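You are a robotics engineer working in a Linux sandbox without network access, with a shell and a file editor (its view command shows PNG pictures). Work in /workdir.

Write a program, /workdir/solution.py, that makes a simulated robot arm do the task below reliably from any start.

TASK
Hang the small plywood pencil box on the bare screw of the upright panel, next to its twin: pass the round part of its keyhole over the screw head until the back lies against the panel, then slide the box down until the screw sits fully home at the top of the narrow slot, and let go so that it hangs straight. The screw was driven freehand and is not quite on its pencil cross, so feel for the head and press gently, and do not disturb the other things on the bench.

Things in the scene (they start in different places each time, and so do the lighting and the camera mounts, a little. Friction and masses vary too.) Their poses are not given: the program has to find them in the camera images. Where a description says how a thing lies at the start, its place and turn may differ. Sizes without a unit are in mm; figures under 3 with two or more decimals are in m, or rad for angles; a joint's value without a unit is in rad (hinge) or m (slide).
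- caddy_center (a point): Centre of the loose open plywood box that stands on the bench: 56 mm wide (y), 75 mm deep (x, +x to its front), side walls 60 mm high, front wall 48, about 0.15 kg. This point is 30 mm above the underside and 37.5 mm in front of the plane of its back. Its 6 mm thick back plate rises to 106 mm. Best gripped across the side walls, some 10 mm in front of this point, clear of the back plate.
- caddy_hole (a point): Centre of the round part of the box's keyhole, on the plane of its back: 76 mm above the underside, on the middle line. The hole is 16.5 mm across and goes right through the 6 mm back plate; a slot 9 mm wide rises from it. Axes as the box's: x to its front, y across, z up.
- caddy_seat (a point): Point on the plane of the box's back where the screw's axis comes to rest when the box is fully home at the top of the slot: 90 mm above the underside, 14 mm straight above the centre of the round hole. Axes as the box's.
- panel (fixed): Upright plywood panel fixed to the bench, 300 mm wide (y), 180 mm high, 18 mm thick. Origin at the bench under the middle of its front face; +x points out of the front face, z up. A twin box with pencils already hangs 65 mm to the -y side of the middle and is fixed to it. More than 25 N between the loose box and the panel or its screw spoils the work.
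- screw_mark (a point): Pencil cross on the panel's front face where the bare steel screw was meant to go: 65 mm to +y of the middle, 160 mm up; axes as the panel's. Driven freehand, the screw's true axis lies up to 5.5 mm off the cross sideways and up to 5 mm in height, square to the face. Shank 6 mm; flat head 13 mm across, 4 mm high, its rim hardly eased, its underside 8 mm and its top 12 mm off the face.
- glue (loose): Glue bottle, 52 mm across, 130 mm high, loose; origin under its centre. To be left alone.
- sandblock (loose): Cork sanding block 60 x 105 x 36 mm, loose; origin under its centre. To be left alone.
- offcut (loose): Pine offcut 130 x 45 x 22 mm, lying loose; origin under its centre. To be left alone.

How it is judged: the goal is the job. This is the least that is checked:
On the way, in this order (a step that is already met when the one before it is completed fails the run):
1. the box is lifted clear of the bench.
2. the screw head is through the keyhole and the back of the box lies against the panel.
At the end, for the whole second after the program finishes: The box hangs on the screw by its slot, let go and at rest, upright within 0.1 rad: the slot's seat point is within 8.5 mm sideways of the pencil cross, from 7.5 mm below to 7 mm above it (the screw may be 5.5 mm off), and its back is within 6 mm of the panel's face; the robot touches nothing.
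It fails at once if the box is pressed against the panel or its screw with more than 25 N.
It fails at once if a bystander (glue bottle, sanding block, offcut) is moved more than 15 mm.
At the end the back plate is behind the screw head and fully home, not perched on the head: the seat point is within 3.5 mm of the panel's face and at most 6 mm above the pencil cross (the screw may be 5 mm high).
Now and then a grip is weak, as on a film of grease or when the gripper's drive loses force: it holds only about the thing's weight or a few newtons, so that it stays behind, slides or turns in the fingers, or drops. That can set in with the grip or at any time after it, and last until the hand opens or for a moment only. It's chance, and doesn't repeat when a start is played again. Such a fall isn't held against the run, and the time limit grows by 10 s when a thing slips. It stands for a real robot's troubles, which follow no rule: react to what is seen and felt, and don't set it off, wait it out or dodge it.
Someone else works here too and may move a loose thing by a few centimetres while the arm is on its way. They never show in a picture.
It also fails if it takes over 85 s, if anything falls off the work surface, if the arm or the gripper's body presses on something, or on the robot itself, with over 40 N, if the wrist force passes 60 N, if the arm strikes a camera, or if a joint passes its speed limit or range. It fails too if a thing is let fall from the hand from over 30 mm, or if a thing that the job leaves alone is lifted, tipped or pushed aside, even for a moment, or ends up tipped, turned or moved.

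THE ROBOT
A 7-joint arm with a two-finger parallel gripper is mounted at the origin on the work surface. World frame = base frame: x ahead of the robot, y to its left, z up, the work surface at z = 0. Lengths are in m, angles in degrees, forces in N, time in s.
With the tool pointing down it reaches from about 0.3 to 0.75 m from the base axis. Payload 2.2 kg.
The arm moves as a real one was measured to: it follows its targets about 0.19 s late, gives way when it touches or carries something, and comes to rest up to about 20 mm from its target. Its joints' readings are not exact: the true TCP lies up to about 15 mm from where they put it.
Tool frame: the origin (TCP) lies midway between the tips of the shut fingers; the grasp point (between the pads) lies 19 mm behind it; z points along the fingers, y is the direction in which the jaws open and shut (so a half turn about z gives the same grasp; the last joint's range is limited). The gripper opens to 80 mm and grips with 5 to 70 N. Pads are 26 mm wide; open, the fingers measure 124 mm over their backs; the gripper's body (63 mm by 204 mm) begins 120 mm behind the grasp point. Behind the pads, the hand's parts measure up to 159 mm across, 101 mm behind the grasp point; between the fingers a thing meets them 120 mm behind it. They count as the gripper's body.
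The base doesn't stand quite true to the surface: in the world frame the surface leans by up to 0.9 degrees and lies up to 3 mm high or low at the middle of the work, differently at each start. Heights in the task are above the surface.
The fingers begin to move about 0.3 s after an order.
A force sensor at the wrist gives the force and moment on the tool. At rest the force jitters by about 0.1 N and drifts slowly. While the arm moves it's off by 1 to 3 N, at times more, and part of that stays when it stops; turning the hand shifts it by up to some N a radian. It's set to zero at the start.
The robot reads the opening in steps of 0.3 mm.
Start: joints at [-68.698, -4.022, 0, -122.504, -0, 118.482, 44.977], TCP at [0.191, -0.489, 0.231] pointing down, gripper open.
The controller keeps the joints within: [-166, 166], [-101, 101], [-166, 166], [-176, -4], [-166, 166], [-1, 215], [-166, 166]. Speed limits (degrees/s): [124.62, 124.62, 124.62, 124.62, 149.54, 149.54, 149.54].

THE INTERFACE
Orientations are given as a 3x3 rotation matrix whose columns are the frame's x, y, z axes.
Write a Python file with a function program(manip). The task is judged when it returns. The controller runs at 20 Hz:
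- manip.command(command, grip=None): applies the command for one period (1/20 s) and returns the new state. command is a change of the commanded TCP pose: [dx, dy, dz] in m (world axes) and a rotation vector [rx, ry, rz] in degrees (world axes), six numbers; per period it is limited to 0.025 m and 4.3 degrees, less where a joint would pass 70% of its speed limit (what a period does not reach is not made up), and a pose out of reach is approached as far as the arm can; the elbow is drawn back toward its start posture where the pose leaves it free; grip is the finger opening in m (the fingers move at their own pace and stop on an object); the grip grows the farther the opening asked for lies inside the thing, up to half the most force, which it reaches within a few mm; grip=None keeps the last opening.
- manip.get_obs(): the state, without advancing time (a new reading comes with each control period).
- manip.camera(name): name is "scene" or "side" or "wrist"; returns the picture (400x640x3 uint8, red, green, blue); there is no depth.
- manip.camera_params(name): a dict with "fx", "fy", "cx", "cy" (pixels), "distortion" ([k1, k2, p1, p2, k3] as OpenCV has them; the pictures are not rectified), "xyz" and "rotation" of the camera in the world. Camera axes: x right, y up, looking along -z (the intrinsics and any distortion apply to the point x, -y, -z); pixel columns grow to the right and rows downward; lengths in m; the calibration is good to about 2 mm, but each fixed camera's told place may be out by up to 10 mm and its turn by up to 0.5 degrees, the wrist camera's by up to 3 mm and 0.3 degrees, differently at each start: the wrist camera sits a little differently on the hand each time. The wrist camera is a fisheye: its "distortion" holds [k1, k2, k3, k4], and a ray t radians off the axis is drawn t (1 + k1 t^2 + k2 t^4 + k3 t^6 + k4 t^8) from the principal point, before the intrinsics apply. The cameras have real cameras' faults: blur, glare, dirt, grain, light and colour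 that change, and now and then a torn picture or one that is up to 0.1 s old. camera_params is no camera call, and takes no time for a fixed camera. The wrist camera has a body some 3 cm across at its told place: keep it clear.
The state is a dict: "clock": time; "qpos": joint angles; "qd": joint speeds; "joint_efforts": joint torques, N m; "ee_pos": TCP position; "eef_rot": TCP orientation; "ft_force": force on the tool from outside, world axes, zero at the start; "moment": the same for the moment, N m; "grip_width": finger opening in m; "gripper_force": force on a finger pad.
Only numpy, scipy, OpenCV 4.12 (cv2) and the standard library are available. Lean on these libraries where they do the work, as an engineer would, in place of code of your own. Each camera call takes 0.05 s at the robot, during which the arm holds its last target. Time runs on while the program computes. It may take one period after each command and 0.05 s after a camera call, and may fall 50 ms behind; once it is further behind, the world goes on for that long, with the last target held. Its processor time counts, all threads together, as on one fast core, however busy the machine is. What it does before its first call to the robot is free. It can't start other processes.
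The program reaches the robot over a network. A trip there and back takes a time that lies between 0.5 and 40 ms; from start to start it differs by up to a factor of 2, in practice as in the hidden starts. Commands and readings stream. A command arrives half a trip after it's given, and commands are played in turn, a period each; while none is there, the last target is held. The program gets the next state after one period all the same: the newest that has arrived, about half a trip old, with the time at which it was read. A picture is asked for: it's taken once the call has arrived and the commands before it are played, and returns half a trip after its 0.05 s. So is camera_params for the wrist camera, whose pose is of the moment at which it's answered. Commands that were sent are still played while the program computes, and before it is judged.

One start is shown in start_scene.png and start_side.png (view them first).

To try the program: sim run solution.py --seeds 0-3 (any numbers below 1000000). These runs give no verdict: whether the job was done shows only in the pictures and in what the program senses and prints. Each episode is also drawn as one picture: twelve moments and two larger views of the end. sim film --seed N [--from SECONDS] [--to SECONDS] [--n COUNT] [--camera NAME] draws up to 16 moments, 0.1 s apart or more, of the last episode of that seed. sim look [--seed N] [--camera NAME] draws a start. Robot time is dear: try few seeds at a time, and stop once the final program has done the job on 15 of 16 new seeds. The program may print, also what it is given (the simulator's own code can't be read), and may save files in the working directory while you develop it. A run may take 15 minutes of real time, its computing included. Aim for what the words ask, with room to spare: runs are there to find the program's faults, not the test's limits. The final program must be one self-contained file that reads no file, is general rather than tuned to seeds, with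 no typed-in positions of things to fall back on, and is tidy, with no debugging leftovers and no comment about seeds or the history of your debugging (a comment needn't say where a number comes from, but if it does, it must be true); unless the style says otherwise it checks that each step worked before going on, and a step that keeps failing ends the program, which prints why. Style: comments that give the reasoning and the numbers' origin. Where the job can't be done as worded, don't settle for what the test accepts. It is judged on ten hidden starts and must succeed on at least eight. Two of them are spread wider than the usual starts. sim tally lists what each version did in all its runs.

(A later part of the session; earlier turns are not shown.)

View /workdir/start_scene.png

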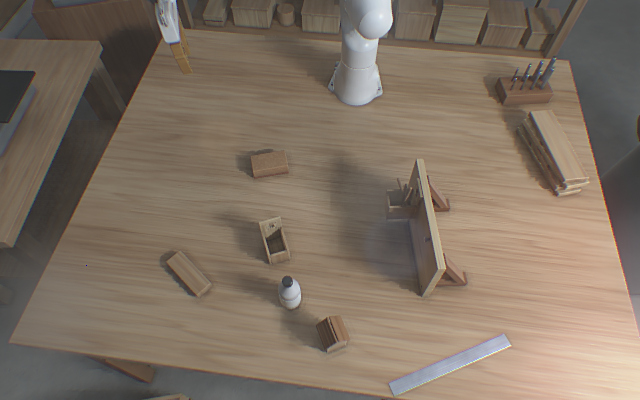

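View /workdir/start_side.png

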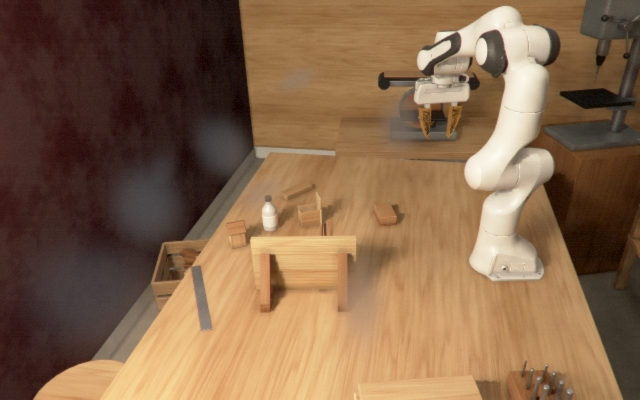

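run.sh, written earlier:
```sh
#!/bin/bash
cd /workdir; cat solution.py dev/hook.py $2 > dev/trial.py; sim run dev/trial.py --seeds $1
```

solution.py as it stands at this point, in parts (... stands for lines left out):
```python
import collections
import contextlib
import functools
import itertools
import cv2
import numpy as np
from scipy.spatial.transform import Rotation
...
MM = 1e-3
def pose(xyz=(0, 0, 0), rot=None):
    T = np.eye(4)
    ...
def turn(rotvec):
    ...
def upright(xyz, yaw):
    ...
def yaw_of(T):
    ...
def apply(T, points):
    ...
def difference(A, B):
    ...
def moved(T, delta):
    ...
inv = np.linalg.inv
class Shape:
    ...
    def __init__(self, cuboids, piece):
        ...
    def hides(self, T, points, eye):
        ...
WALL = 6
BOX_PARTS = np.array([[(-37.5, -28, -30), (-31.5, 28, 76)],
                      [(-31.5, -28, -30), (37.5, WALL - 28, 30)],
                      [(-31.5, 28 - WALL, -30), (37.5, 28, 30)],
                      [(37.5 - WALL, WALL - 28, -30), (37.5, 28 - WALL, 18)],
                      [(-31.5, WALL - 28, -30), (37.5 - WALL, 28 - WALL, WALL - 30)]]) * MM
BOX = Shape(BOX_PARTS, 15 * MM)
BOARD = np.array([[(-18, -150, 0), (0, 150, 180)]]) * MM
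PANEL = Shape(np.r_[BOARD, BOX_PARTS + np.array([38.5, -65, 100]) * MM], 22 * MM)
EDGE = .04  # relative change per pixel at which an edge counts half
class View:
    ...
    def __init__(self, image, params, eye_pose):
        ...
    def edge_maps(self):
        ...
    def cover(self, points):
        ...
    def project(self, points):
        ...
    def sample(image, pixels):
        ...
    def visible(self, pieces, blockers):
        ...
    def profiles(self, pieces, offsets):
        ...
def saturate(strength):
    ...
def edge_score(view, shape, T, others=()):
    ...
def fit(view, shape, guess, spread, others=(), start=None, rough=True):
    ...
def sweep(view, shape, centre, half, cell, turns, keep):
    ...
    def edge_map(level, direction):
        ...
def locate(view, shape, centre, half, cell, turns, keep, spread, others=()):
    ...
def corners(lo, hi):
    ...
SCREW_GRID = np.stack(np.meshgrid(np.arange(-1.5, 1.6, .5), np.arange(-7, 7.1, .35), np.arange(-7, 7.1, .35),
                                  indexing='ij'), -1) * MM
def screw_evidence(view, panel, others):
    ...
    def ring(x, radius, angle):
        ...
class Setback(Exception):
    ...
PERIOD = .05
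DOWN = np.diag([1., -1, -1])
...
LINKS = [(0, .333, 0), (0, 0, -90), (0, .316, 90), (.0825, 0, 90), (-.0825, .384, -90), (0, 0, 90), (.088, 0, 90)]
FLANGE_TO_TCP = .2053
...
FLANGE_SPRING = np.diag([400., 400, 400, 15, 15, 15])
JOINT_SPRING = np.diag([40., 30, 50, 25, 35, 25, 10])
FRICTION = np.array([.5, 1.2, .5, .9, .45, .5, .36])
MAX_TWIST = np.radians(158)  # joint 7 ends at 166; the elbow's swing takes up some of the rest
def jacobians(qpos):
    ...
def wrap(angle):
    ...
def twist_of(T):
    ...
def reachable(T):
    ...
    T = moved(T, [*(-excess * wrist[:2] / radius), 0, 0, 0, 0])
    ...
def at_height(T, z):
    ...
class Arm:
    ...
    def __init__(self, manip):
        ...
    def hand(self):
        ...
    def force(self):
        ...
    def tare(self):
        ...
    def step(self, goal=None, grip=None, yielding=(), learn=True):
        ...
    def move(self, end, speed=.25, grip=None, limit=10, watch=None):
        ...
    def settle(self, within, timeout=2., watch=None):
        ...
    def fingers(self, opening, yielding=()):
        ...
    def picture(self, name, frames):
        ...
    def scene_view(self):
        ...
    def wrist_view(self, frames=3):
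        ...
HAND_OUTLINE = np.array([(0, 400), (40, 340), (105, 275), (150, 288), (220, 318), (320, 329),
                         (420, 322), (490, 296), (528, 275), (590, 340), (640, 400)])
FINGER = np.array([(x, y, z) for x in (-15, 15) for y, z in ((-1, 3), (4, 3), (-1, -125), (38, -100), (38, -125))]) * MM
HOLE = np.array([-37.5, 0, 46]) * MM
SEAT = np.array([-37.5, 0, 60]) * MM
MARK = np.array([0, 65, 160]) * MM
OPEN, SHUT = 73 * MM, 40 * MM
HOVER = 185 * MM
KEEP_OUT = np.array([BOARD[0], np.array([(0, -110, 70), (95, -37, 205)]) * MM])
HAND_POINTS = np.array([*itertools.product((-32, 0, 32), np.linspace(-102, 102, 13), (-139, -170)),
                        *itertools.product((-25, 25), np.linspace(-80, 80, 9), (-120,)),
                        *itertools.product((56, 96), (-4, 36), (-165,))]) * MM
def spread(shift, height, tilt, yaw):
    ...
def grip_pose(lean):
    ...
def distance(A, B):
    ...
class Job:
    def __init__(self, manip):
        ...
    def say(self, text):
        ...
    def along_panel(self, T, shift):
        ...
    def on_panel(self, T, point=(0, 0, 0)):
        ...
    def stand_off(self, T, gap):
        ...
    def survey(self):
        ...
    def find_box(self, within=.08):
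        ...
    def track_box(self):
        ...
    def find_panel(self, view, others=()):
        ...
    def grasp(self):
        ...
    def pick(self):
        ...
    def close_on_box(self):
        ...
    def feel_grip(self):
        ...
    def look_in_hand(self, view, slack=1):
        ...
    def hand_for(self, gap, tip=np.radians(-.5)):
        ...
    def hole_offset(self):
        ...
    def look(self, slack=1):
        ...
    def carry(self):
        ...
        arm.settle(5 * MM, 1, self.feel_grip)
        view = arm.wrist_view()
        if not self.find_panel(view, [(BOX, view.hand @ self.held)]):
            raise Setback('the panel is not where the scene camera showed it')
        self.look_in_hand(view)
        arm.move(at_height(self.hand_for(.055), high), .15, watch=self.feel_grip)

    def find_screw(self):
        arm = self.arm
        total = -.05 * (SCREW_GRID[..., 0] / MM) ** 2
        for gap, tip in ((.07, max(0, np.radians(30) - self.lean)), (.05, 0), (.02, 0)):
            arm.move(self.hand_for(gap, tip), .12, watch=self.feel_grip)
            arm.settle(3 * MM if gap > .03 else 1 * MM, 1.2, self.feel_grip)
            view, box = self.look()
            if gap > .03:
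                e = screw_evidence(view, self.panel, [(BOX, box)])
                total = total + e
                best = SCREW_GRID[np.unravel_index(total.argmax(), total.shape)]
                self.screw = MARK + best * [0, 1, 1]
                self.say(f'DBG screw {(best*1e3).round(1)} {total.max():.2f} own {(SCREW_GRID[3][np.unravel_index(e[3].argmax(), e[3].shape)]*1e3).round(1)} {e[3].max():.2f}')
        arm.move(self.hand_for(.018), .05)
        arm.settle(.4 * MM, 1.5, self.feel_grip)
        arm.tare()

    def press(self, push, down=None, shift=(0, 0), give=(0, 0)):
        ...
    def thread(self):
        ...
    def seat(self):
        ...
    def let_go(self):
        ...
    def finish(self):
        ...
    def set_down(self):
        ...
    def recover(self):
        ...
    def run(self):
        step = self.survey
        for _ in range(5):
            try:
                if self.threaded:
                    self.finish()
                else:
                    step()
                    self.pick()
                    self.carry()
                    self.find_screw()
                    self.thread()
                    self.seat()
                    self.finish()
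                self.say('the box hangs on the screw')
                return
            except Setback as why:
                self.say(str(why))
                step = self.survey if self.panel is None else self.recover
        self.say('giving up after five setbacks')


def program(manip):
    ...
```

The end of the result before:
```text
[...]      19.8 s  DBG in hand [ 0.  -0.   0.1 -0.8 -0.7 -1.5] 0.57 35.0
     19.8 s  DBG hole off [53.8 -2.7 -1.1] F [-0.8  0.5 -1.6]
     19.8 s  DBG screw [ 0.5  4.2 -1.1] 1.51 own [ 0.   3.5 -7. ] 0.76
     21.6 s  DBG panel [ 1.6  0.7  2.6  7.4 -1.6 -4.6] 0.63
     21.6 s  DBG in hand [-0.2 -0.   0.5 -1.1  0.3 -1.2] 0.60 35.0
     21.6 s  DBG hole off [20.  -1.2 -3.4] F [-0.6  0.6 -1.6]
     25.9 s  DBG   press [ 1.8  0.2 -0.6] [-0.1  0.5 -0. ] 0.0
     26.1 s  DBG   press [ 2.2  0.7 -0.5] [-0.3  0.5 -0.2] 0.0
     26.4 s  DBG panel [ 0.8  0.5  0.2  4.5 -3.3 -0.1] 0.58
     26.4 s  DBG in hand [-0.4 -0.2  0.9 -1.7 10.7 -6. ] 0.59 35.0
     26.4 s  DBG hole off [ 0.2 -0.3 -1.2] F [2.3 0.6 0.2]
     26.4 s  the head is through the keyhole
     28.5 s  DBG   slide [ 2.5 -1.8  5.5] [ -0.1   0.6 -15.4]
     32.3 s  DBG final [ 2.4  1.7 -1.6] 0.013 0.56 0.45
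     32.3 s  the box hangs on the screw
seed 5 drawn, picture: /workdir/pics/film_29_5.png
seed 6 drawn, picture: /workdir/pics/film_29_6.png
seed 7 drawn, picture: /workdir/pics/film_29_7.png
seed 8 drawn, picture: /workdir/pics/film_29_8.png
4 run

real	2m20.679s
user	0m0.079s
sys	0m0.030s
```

```bash
cd /workdir; cat > dev/inj.py <<'E'

# ---- fault injection
PLAN={2181881:('err',(0,.002,.0035)),2183530:('drop','carry',1.9),2180441:('drop','find_screw',1.6),2197833:('drop','thread',.2),
      2201802:('weak','pick',0,.0562),2177432:('err',(0,-.0015,-.005)),2123560:('perch',)}
import os
if os.path.exists('dev/plan.txt'): PLAN=eval(open('dev/plan.txt').read())
_p2=program
def program(m):
    k=int(sum(abs(m.camera_params('scene')['xyz']))*1e6); plan=PLAN.get(k,('none',)); print('PLAN',plan)
    S={'t':None,'done':False,'g':None}
    class M:
        def __getattr__(self,n): return getattr(m,n)
        def command(self,c,g=None):
            if g is not None: S['g']=g
            t=m.get_obs()['clock']
            if S['t'] is not None and not S['done'] and t>S['t']:
                if plan[0]=='drop':
                    if t<S['t']+.5: return m.command(c,.062)
                    S['done']=True
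                if plan[0]=='weak':
                    if S['g']==SHUT: S['on']=1; return m.command(c,plan[3])
                    if S.get('on'): S['done']=True
            return m.command(c,S['g'])
    if plan[0] in('drop','weak'):
        f=getattr(Job,plan[1])
        def g(self,*a):
            if S['t'] is None: S['t']=m.get_obs()['clock']+plan[2]; print('INJECT at',S['t'])
            return f(self,*a)
        setattr(Job,plan[1],g)
    if plan[0]=='err':
        f=Job.find_screw
        def g(self):
            f(self); self.screw=self.screw+plan[1]; self.arm.move(self.hand_for(.018),.05); self.arm.settle(.0004,1.5); self.arm.tare()
        Job.find_screw=g
    if plan[0]=='perch':
        f=Job.seat
        def g(self):
            if S['done']: return f(self)
            S['done']=True; self.arm.move(self.hand_for(.0045),.02); self.arm.settle(.0005,1.5)
        Job.seat=g
    _p2(M())
E
time dev/run.sh 9-15 dev/inj.py | grep -v "DBG panel\|DBG track\|DBG hole\|drawn" | cut -c1-190
```

```text
seed 9: ran (36.1 s, 0.91 s of it while the program computed)
  peaks (forces smoothed over 0.04 s; joint_speed as a share of its limit): {'wrist_N': 4.4, 'joint_speed': 0.47}; upsets: ['caddy was moved 22 mm at 2.7 s']
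  printed:
    PLAN ('err', (0, 0.002, 0.0035))
    key 2181881
      3.8 s  DBG box [(array([ 0.602, -0.178,  0.036]), 118, 0.53), (array([ 0.601, -0.176,  0.031]), 119, 0.52), (array([ 0.597, -0.169,  0.033]), -60, 0.43)]
      9.1 s  DBG grip 0.0540 35.0 skew 0.1 lean 0
      9.1 s  DBG in hand [-1.8  0.9  0.5  8.9 -3.7  2.8] 0.53 35.0
     10.3 s  DBG in hand [ 0.   0.   0.2  0.2 -0.4  0.4] 0.52 35.0
     10.3 s  the box is lifted
     15.1 s  DBG in hand [ 0.4  0.  -0.2  3.   2.9 -5.5] 0.59 35.0
     18.1 s  DBG in hand [ 0.2 -0.1 -0.2 -0.8  1.  -1.5] 0.58 35.0
     18.1 s  DBG screw [0.  2.8 3.5] 0.89 own [0.  2.8 3.5] 0.89
     20.4 s  DBG in hand [-0.1 -0.   0.2  1.7 -1.   1.3] 0.55 35.0
     20.4 s  DBG screw [0.5 3.1 4.5] 1.74 own [ 0.   2.4 -6. ] 0.71
     22.2 s  DBG in hand [-0.1 -0.1  0.1  0.1 -0.5 -2.4] 0.52 35.0
     28.2 s  DBG   press [ 1.6  0.2 -0.2] [-0.9 -0.  -0.2] 0.0
     28.4 s  DBG   press [ 2.1  0.3 -0.9] [-1.  -0.  -0.2] 0.0
     28.6 s  DBG   press [ 2.7  0.3 -1.1] [-1.1 -0.  -0.2] 0.0
     28.8 s  DBG in hand [-0.3  0.2  0.5  0.9  6.   4.7] 0.58 35.0
     28.8 s  the head is through the keyhole
     30.8 s  DBG   slide [ 2.4 -1.5  4.7] [ -0.5  -0.2 -16.8]
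     34.8 s  DBG final [ 1.1 -0.4 -3.2] 0.006 0.56 0.60
     34.8 s  the box hangs on the screw
seed 10: ran (54.73 s, 3.17 s of it while the program computed)
  peaks (forces smoothed over 0.04 s; joint_speed as a share of its limit): {'wrist_N': 5.59, 'joint_speed': 0.7}
  printed:
    PLAN ('drop', 'carry', 1.9)
    key 2183530
      5.2 s  DBG box [(array([ 0.502, -0.17 ,  0.032]), -51, 0.54), (array([ 0.495, -0.176,  0.026]), -141, 0.33), (array([ 0.503, -0.172,  0.028]), 127, 0.33)]
     10.1 s  DBG grip 0.0543 35.0 skew -0.1 lean 0
     10.2 s  DBG in hand [ 5.4 -2.3 -1.9  6.9  9.   6.8] 0.57 35.0
     11.3 s  DBG in hand [ 0.4 -0.  -0.7  4.7  4.4 -4.8] 0.56 35.0
     11.3 s  the box is lifted
    INJECT at 13.183300000000001
     14.4 s  the box has left the fingers
     17.1 s  DBG box [(array([ 0.7  , -0.087,  0.047]), -96, 0.38), (array([ 0.706, -0.08 ,  0.036]), 173, 0.34), (array([ 0.697, -0.088,  0.022]), 86, 0.32)]
     20.2 s  DBG box [(array([ 0.702, -0.079,  0.031]), 176, 0.34), (array([ 0.712, -0.076,  0.034]), -94, 0.31), (array([ 0.71 , -0.089,  0.04 ]), 87, 0.31)]
     24.7 s  DBG box [(array([ 0.688, -0.081,  0.037]), 86, 0.32), (array([ 0.688, -0.089,  0.028]), -95, 0.32), (array([ 0.77 , -0.068,  0.043]), -5, 0.25)]
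     24.7 s  the box is not under the hand
     35.1 s  DBG box [(array([ 0.761, -0.084,  0.036]), 175, 0.35), (array([ 0.763, -0.095,  0.031]), 94, 0.29), (array([ 0.703, -0.09 ,  0.041]), -97, 0.28)]
     39.9 s  DBG box [(array([ 0.754, -0.077,  0.024]), 177, 0.42), (array([ 0.717, -0.076,  0.037]), -3, 0.36), (array([ 0.755, -0.078,  0.034]), -3, 0.36)]
     41.8 s  DBG box [(array([ 0.754, -0.078,  0.039]), 179, 0.32), (array([ 0.772, -0.093,  0.03 ]), -93, 0.32), (array([ 0.76 , -0.092,  0.028]), -94, 0.32)]
     41.8 s  the box is not under the hand
     50.3 s  the hand ran into something
     53.4 s  DBG box [(array([ 0.71 , -0.082,  0.039]), 175, 0.32), (array([ 0.762, -0.086,  0.024]), 179, 0.27), (array([0.687, 0.045, 0.033]), 174, 0.27)]
     53.4 s  the box is not under the hand
     53.4 s  giving up after five setbacks
seed 11: ran (29.34 s, 2.1 s of it while the program computed)
  peaks (forces smoothed over 0.04 s; joint_speed as a share of its limit): {'wrist_N': 2.76, 'joint_speed': 0.53}
  printed:
    PLAN ('drop', 'find_screw', 1.6)
    key 2180441
      3.0 s  DBG box [(array([ 0.429, -0.213,  0.03 ]), 114, 0.55), (array([ 0.424, -0.203,  0.033]), -67, 0.36), (array([ 0.436, -0.228,  0.03 ]), 114, 0.33)]
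      8.1 s  DBG grip 0.0543 35.0 skew -0.1 lean 0
      8.1 s  DBG in hand [-3.3  0.7  0.2 -1.1 -0.2  9.4] 0.57 35.0
      9.3 s  DBG in hand [ 0.1  0.1 -0.1 -1.   2.1  0.2] 0.60 35.0
      9.3 s  the box is lifted
     13.7 s  DBG in hand [ 0.3 -0.1 -0.   0.4 -0.6 -4. ] 0.60 35.0
    INJECT at 16.05
     16.9 s  DBG in hand [-0.4 -0.9 -0.4 -7.6  4.1  3.6] 0.06 0.0
     16.9 s  the box is not where it was gripped
     21.7 s  DBG box [(array([0.422, 0.203, 0.03 ]), -113, 0.54), (array([0.422, 0.203, 0.03 ]), -112, 0.53), (array([0.422, 0.202, 0.033]), 67, 0.43)]
     21.7 s  there is no room for the hand between the box and the panel
     24.1 s  DBG box [(array([0.422, 0.202, 0.031]), -113, 0.5), (array([0.423, 0.203, 0.034]), 67, 0.45), (array([0.472, 0.187, 0.028]), -114, 0.34)]
     24.1 s  there is no room for the hand between the box and the panel
     26.1 s  DBG box [(array([0.422, 0.202, 0.033]), -113, 0.51), (array([0.423, 0.202, 0.038]), 66, 0.42), (array([0.469, 0.185, 0.03 ]), -109, 0.31)]
     26.1 s  there is no room for the hand between the box and the panel
     28.0 s  DBG box [(array([0.422, 0.203, 0.03 ]), -113, 0.42), (array([0.423, 0.203, 0.035]), 66, 0.36), (array([0.363, 0.282, 0.031]), -10, 0.34)]
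     28.0 s  there is no room for the hand between the box and the panel
     28.0 s  giving up after five setbacks
seed 12: ran (35.89 s, 2.13 s of it while the program computed)
  peaks (forces smoothed over 0.04 s; joint_speed as a share of its limit): {'wrist_N': 3.11, 'joint_speed': 0.39}
  printed:
    PLAN ('drop', 'thread', 0.2)
    key 2197833
      4.9 s  DBG box [(array([ 0.639, -0.308,  0.043]), -99, 0.57), (array([ 0.637, -0.318,  0.039]), 79, 0.38), (array([ 0.634, -0.334,  0.037]), 82, 0.33)]
      9.9 s  DBG grip 0.0540 35.0 skew 0.2 lean 0
     10.0 s  DBG in hand [ 2.5 -0.5 -0.4  1.3 -1.3  0.7] 0.57 35.0
     11.2 s  DBG in hand [ 0.1  0.1 -0.1 -1.7 -0.5 -1.2] 0.56 35.0
     11.2 s  the box is lifted
     14.8 s  DBG in hand [-0.1 -0.2 -0.4  5.2 -3.4  2.8] 0.57 35.0
     17.5 s  DBG in hand [ 0.2 -0.1 -0.5 -2.8  1.2  2.4] 0.56 35.0
     17.5 s  DBG screw [ 0.  -1.8 -3.2] 0.59 own [ 0.  -1.8 -3.2] 0.59
     19.5 s  DBG in hand [-0.   0.1  0.2  0.8 -0.9 -1.4] 0.56 35.0
     19.5 s  DBG screw [ 0.5 -1.4 -2.8] 1.45 own [ 0.  -1.4 -7. ] 0.85
     21.4 s  DBG in hand [-0.1 -0.1  0.1  1.1 -0.9 -3.4] 0.55 35.0
    INJECT at 23.0333
     24.0 s  the box has left the fingers
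     27.9 s  DBG box [(array([0.579, 0.177, 0.038]), -116, 0.58), (array([0.579, 0.177, 0.038]), -117, 0.57), (array([0.579, 0.177, 0.044]), 64, 0.47)]
     27.9 s  there is no room for the hand between the box and the panel
     30.6 s  DBG box [(array([0.58 , 0.177, 0.038]), -116, 0.54), (array([0.593, 0.17 , 0.038]), -116, 0.4), (array([0.581, 0.178, 0.039]), 66, 0.4)]
     30.6 s  there is no room for the hand between the box and the panel
     32.6 s  DBG box [(array([0.58 , 0.177, 0.037]), -116, 0.54), (array([0.581, 0.178, 0.039]), 66, 0.4), (array([0.578, 0.188, 0.042]), 153, 0.39)]
     32.6 s  there is no room for the hand between the box and the panel
     34.6 s  DBG box [(array([0.58 , 0.176, 0.037]), -116, 0.54), (array([0.581, 0.178, 0.04 ]), 66, 0.4), (array([0.577, 0.187, 0.043]), 153, 0.38)]
     34.6 s  there is no room for the hand between the box and the panel
     34.6 s  giving up after five setbacks
seed 13: ran (52.47 s, 1.29 s of it while the program computed)
  peaks (forces smoothed over 0.04 s; joint_speed as a share of its limit): {'wrist_N': 4.36, 'joint_speed': 0.41}; upsets: ['caddy was moved 32 mm at 2.4 s']
  printed:
    PLAN ('weak', 'pick', 0, 0.0562)
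    key 2201802
    INJECT at 0.675
      4.0 s  DBG box [(array([ 0.554, -0.219,  0.035]), -116, 0.51), (array([ 0.552, -0.225,  0.029]), 153, 0.32), (array([ 0.542, -0.241,  0.039]), -117, 0.26)]
     10.0 s  DBG grip 0.0563 0.4 skew -0.5 lean 0
     10.1 s  DBG in hand [ 2.4  1.2 -0.9  0.9  6.9 -3.3] 0.64 0.4
     10.1 s  the grip has lost its force
     14.5 s  DBG box [(array([ 0.558, -0.218,  0.036]), -117, 0.51), (array([ 0.559, -0.219,  0.037]), -121, 0.46), (array([ 0.552, -0.23 ,  0.035]), 63, 0.36)]
     19.7 s  DBG grip 0.0540 35.0 skew -0.1 lean 0
     19.8 s  DBG in hand [ 2.5  1.3 -0.1  0.6 -1.1 -4.8] 0.62 35.0
     21.0 s  DBG in hand [ 0.3 -0.  -0.5  2.6  2.4 -3.2] 0.64 35.0
     21.0 s  the box is lifted
     21.4 s  the box has left the fingers
     24.7 s  DBG box [(array([ 0.56 , -0.222,  0.038]), -117, 0.55), (array([ 0.554, -0.234,  0.035]), 62, 0.39), (array([ 0.56 , -0.223,  0.042]), 63, 0.34)]
     29.9 s  DBG grip 0.0540 35.0 skew -0.5 lean 0
     29.9 s  DBG in hand [ 2.2  1.4  0.5 -1.6  4.4 -4.6] 0.63 35.0
     31.1 s  DBG in hand [ 0.  -0.   0.1  1.8 -3.7 -2.1] 0.64 35.0
     31.1 s  the box is lifted
     34.1 s  DBG in hand [-0.1  0.1 -0.1 -0.8  1.4  8.9] 0.57 35.0
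     37.3 s  DBG in hand [ 0.1 -0.1 -0.4 -1.2 -3.6  1.8] 0.58 35.0
     37.3 s  DBG screw [ 0.  -4.9  4.2] 1.09 own [ 0.  -4.9  4.2] 1.09
     39.3 s  DBG in hand [ 0.   0.1  0.5  1.5  1.8 -2.4] 0.60 35.0
     39.3 s  DBG screw [ 0.5 -4.6  4.9] 2.38 own [ 0.  -5.3 -6.6] 1.32
     41.3 s  DBG in hand [-0.2  0.1  0.2  0.8 -4.2 -1.5] 0.51 35.0
     44.5 s  DBG   press [ 1.4 -0.2 -0.1] [-0.   0.1 -0.3] 0.0
     44.7 s  DBG   press [ 2.  -0.1 -0.1] [-0.2  0.1 -0.4] 0.0
     44.9 s  DBG   press [ 2.3 -0.  -0.4] [-0.2  0.1 -0.4] 0.0
     45.1 s  DBG in hand [-0.3  0.   0.6 -0.9 10.4  1.4] 0.57 35.0
     45.1 s  the head is through the keyhole
     47.1 s  DBG   slide [ 2.9 -1.5  5.2] [ -0.2   0.1 -15.2]
     51.2 s  DBG final [ 2.1 -0.4 -1. ] 0.018 0.57 0.58
     51.2 s  the box hangs on the screw
seed 14: ran (44.16 s, 0.81 s of it while the program computed)
  peaks (forces smoothed over 0.04 s; joint_speed as a share of its limit): {'wrist_N': 4.81, 'joint_speed': 0.39}
  printed:
    PLAN ('err', (0, -0.0015, -0.005))
    key 2177432
      3.9 s  DBG box [(array([ 0.662, -0.144,  0.037]), 154, 0.57), (array([ 0.661, -0.143,  0.035]), 156, 0.55), (array([ 0.652, -0.139,  0.039]), -25, 0.42)]
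      9.2 s  DBG grip 0.0540 35.0 skew -0.2 lean 0
      9.2 s  DBG in hand [-1.9  0.4 -0.7  1.1  1.6  0.6] 0.57 35.0
     10.4 s  DBG in hand [ 0.1  0.   0.   0.1  0.6 -1.1] 0.58 35.0
     10.4 s  the box is lifted
     15.2 s  DBG in hand [ 0.3 -0.  -0.1  7.  -0.4 -3.3] 0.53 35.0
     18.0 s  DBG in hand [ 0.3 -0.1 -0.2  0.1 -2.6 -5.1] 0.59 35.0
     18.0 s  DBG screw [ 0.   1.7 -0.4] 0.84 own [ 0.   1.7 -0.4] 0.84
     20.1 s  DBG in hand [ 0.1 -0.  -0.2  1.6  4.1 -0.9] 0.63 35.0
     20.1 s  DBG screw [0.5 2.1 0.3] 2.06 own [ 0.   1.4 -6. ] 1.17
     21.9 s  DBG in hand [ 0.3 -0.  -0.5  1.6  2.2 -0.9] 0.62 35.0
     26.3 s  DBG   press [ 1.2  0.  -0.1] [10.5 -0.1  0.2] 0.0
     26.5 s  DBG   press [ 1.9  0.1 -0. ] [10.3 -0.1  0. ] 0.0
     26.7 s  DBG   press [ 2.4  0.2 -0.1] [10.3 -0.1  0. ] 0.2
     26.9 s  DBG   press [ 2.3 -0.1  0. ] [10.2 -0.  -0. ] 1.2
     27.1 s  DBG   press [ 2.5 -0.5  0.2] [10.2  0.5 -0.4] 2.2
     27.3 s  DBG   press [ 2.7 -0.6 -0.3] [10.1  0.6 -0.4] 3.2
     27.5 s  DBG   press [ 2.9 -0.5 -0.4] [10.1  0.6 -0.4] 4.0
     27.7 s  DBG   press [ 3.1 -0.1 -0.4] [10.1  0.5 -0.4] 4.6
     27.9 s  DBG   press [ 2.9  0.3 -0.3] [10.1  0.5 -0.4] 5.2
     28.1 s  DBG   press [2.9 0.4 0.2] [10.   0.5 -0.5] 5.7
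     28.3 s  DBG   press [2.6 0.3 0.6] [10.   0.3 -0.8] 6.2
     28.5 s  DBG   press [2.7 0.1 0.5] [10.   0.1 -1.1] 6.6
     28.7 s  DBG   press [2.8 0.2 0.6] [10.   0.1 -1.1] 7.0
     28.9 s  DBG   press [ 2.9 -0.3  0.7] [ 9.9  0.2 -1.3] 7.4
     29.1 s  DBG   press [ 3.  -0.6  0.4] [ 9.9  0.6 -1.6] 7.8
     29.3 s  DBG   press [ 3.2 -0.8  0. ] [10.   0.7 -1.6] 8.1
     29.5 s  DBG   press [ 2.9 -0.5 -0.7] [10.   1.1 -0.8] 8.4
     29.7 s  DBG   press [ 3.1 -0.4 -0.5] [10.1  1.8  0.4] 8.8
     29.9 s  DBG   press [ 2.8 -0.3 -0.8] [10.1  1.9  0.8] 9.1
     30.1 s  DBG   press [ 2.9 -0.2 -0.9] [10.1  2.   1.8] 9.4
     30.3 s  DBG   press [ 3.  -0.2 -0.8] [10.   2.   3.2] 9.6
     30.5 s  DBG   press [ 2.8  0.1 -0.4] [10.   1.2  4.2] 9.9
     30.7 s  DBG   press [ 3.3  0.6 -0. ] [10.1 -0.   4.8] 10.2
     30.9 s  DBG   press [2.9 0.8 0.1] [10.1 -1.5  4.5] 10.5
     31.1 s  DBG   press [2.8 0.4 0.9] [10.  -2.5  3.1] 10.7
     31.3 s  DBG   press [2.9 0.1 0.9] [10.  -3.1  1.5] 11.0
     31.5 s  DBG   press [2.9 0.3 0.8] [ 9.9 -3.5  0.3] 11.2
     31.7 s  DBG   press [2.9 0.  0.8] [ 9.9 -3.5  0.3] 11.5
     31.9 s  DBG   press [2.7 0.1 0.7] [ 9.9 -3.4 -0.6] 11.7
     32.1 s  DBG   press [ 2.7 -0.1  0.6] [ 9.8 -3.1 -2.4] 11.9
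     32.3 s  DBG   press [ 3.2 -0.   0.8] [ 9.7 -3.  -3.9] 12.2
     32.5 s  DBG   press [ 2.8 -0.5  0.9] [ 9.7 -2.8 -4.6] 12.4
     32.7 s  DBG   press [ 2.9 -0.8  0.5] [ 9.7 -2.  -5.3] 12.6
     32.9 s  DBG   press [ 2.9 -0.9  0. ] [ 9.7 -0.9 -5.8] 12.8
     33.1 s  DBG   press [ 3.3 -0.7 -0.2] [ 9.7  0.5 -6. ] 13.0
     33.3 s  DBG   press [ 3.2 -0.7 -0.4] [ 9.7  1.8 -5.7] 13.2
     33.5 s  DBG   press [ 2.9 -0.7 -1.1] [ 9.8  2.5 -4.6] 13.4
     33.7 s  DBG   press [ 3.1 -0.5 -1. ] [ 9.9  3.1 -3.1] 13.6
     33.9 s  DBG   press [ 3.2 -0.5 -0.8] [ 9.9  3.6 -1.9] 13.8
     34.1 s  DBG   press [ 3.  -0.3 -0.5] [10.   4.  -0.8] 14.0
     34.3 s  DBG   press [ 2.8 -0.3 -0.4] [10.   4.1 -0.5] 14.2
     34.5 s  DBG   press [ 2.9 -0.1 -0.3] [10.   4.1 -0.5] 14.4
     34.7 s  DBG   press [ 3.1  0.  -0.6] [10.   4.  -0.3] 14.6
     34.9 s  DBG   press [ 2.9  0.  -0.8] [10.1  3.6  1.1] 14.8
     35.1 s  DBG   press [ 2.7 -0.1 -0.8] [10.1  3.2  3.1] 15.0
     35.3 s  DBG   press [ 3.1 -0.1 -0.8] [9.9 3.4 4.5] 15.2
     35.5 s  DBG   press [ 3.2 -0.1 -0.7] [9.8 3.6 5.2] 15.3
     35.7 s  DBG   press [ 3.   0.1 -0.7] [9.6 3.4 5.7] 15.5
     35.9 s  DBG   press [0.2 0.1 0.2] [4.5 2.1 7.1] 15.6
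     36.1 s  DBG   press [-0.2  0.1  0.1] [-0.7  0.6  7.7] 15.6
     36.3 s  DBG   press [ 0.4 -0.1  0.2] [-1.2  0.4  7.3] 15.6
     36.5 s  DBG   press [ 1.  -0.3  0.2] [-1.5  0.4  7.2] 15.6
     36.7 s  DBG   press [2.1 0.4 0.3] [-1.8  0.4  7. ] 15.6
     36.9 s  DBG   press [2.7 0.7 0.4] [-1.9  0.4  6.9] 15.6
     37.1 s  DBG in hand [-0.2  0.3  0.3 -1.2 13.3  8.2] 0.58 35.0
     37.1 s  the head is through the keyhole, found by feel
     39.1 s  DBG   slide [ 2.8 -1.4  5.3] [ -1.3   0.7 -14.2]
     42.9 s  DBG final [ 2.2 -0.9 -2.3] 0.020 0.57 0.60
     42.9 s  the box hangs on the screw
seed 15: ran (46.38 s, 0.96 s of it while the program computed)
  peaks (forces smoothed over 0.04 s; joint_speed as a share of its limit): {'wrist_N': 3.4, 'joint_speed': 0.47}
  printed:
    PLAN ('perch',)
    key 2123560
      3.4 s  DBG box [(array([ 0.579, -0.316,  0.033]), 113, 0.58), (array([ 0.576, -0.308,  0.034]), 114, 0.52), (array([ 0.576, -0.307,  0.034]), -66, 0.47)]
      8.5 s  DBG grip 0.0540 35.0 skew 0.1 lean 0
      8.5 s  DBG in hand [-2.  -2.9 -0.  -0.6  1.1  2.1] 0.58 35.0
      9.7 s  DBG in hand [-0.  -0.   0.1 -1.7 -2.4  0.8] 0.59 35.0
      9.7 s  the box is lifted
     14.2 s  DBG in hand [ -0.    0.1   0.2   3.9  -0.4 -10. ] 0.48 35.0
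     16.9 s  DBG in hand [ 0.3 -0.1 -0.4 -2.4  2.7  2.7] 0.46 35.0
     16.9 s  DBG screw [ 0.   0.3 -3.9] 0.74 own [ 0.   0.3 -3.9] 0.74
     19.2 s  DBG in hand [ 0.  -0.  -0.1  4.6 -0.  -6.6] 0.57 35.0
     19.2 s  DBG screw [ 0.5  1.  -3.2] 1.78 own [ 0.   0.7 -7. ] 1.01
     21.0 s  DBG in hand [ 0.7 -0.1 -0.3  3.2  7.4 -3.8] 0.58 35.0
     25.1 s  DBG   press [ 1.  -0.   0.2] [-1.   0.1 -0.2] 0.0
     25.3 s  DBG   press [ 1.7 -0.   0.1] [-1.2  0.  -0.3] 0.0
     25.5 s  DBG   press [ 2.   0.2 -0.2] [-1.3  0.  -0.3] 0.0
     25.7 s  DBG   press [ 2.1  0.5 -0.2] [-1.3  0.  -0.3] 0.0
     25.9 s  DBG in hand [-0.5 -0.1  0.4 -5.2  2.8 -3. ] 0.56 35.0
     25.9 s  the head is through the keyhole
     31.7 s  DBG final [ 8.4  0.7 14.1] 0.089 0.62 0.61
     31.7 s  the box hangs but is not home; taking hold of it again
     35.8 s  DBG grip 0.0540 32.9 skew -0.6 lean 0
     36.0 s  DBG in hand [ 0.3 -3.4  1.4 14.9  2.4 -5.5] 0.55 28.8
     37.9 s  DBG   press [ 1.9  0.  -0.2] [-1.2 -0.2 -0.5] 0.0
     38.1 s  DBG   press [ 2.4  0.  -0.1] [-1.5 -0.1 -0.3] 0.0
     38.3 s  DBG in hand [ -0.5   0.    0.8 -16.8  17.7  -7.2] 0.56 28.8
     38.3 s  the head is through the keyhole
     41.0 s  DBG   slide [1.7 0.6 4.2] [ -4.2   0.2 -17.2]
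     45.1 s  DBG final [-1.   1.3  0.3] 0.040 0.60 0.54
     45.1 s  the box hangs on the screw
7 run

real	4m55.546s
user	0m0.093s
sys	0m0.054s
```

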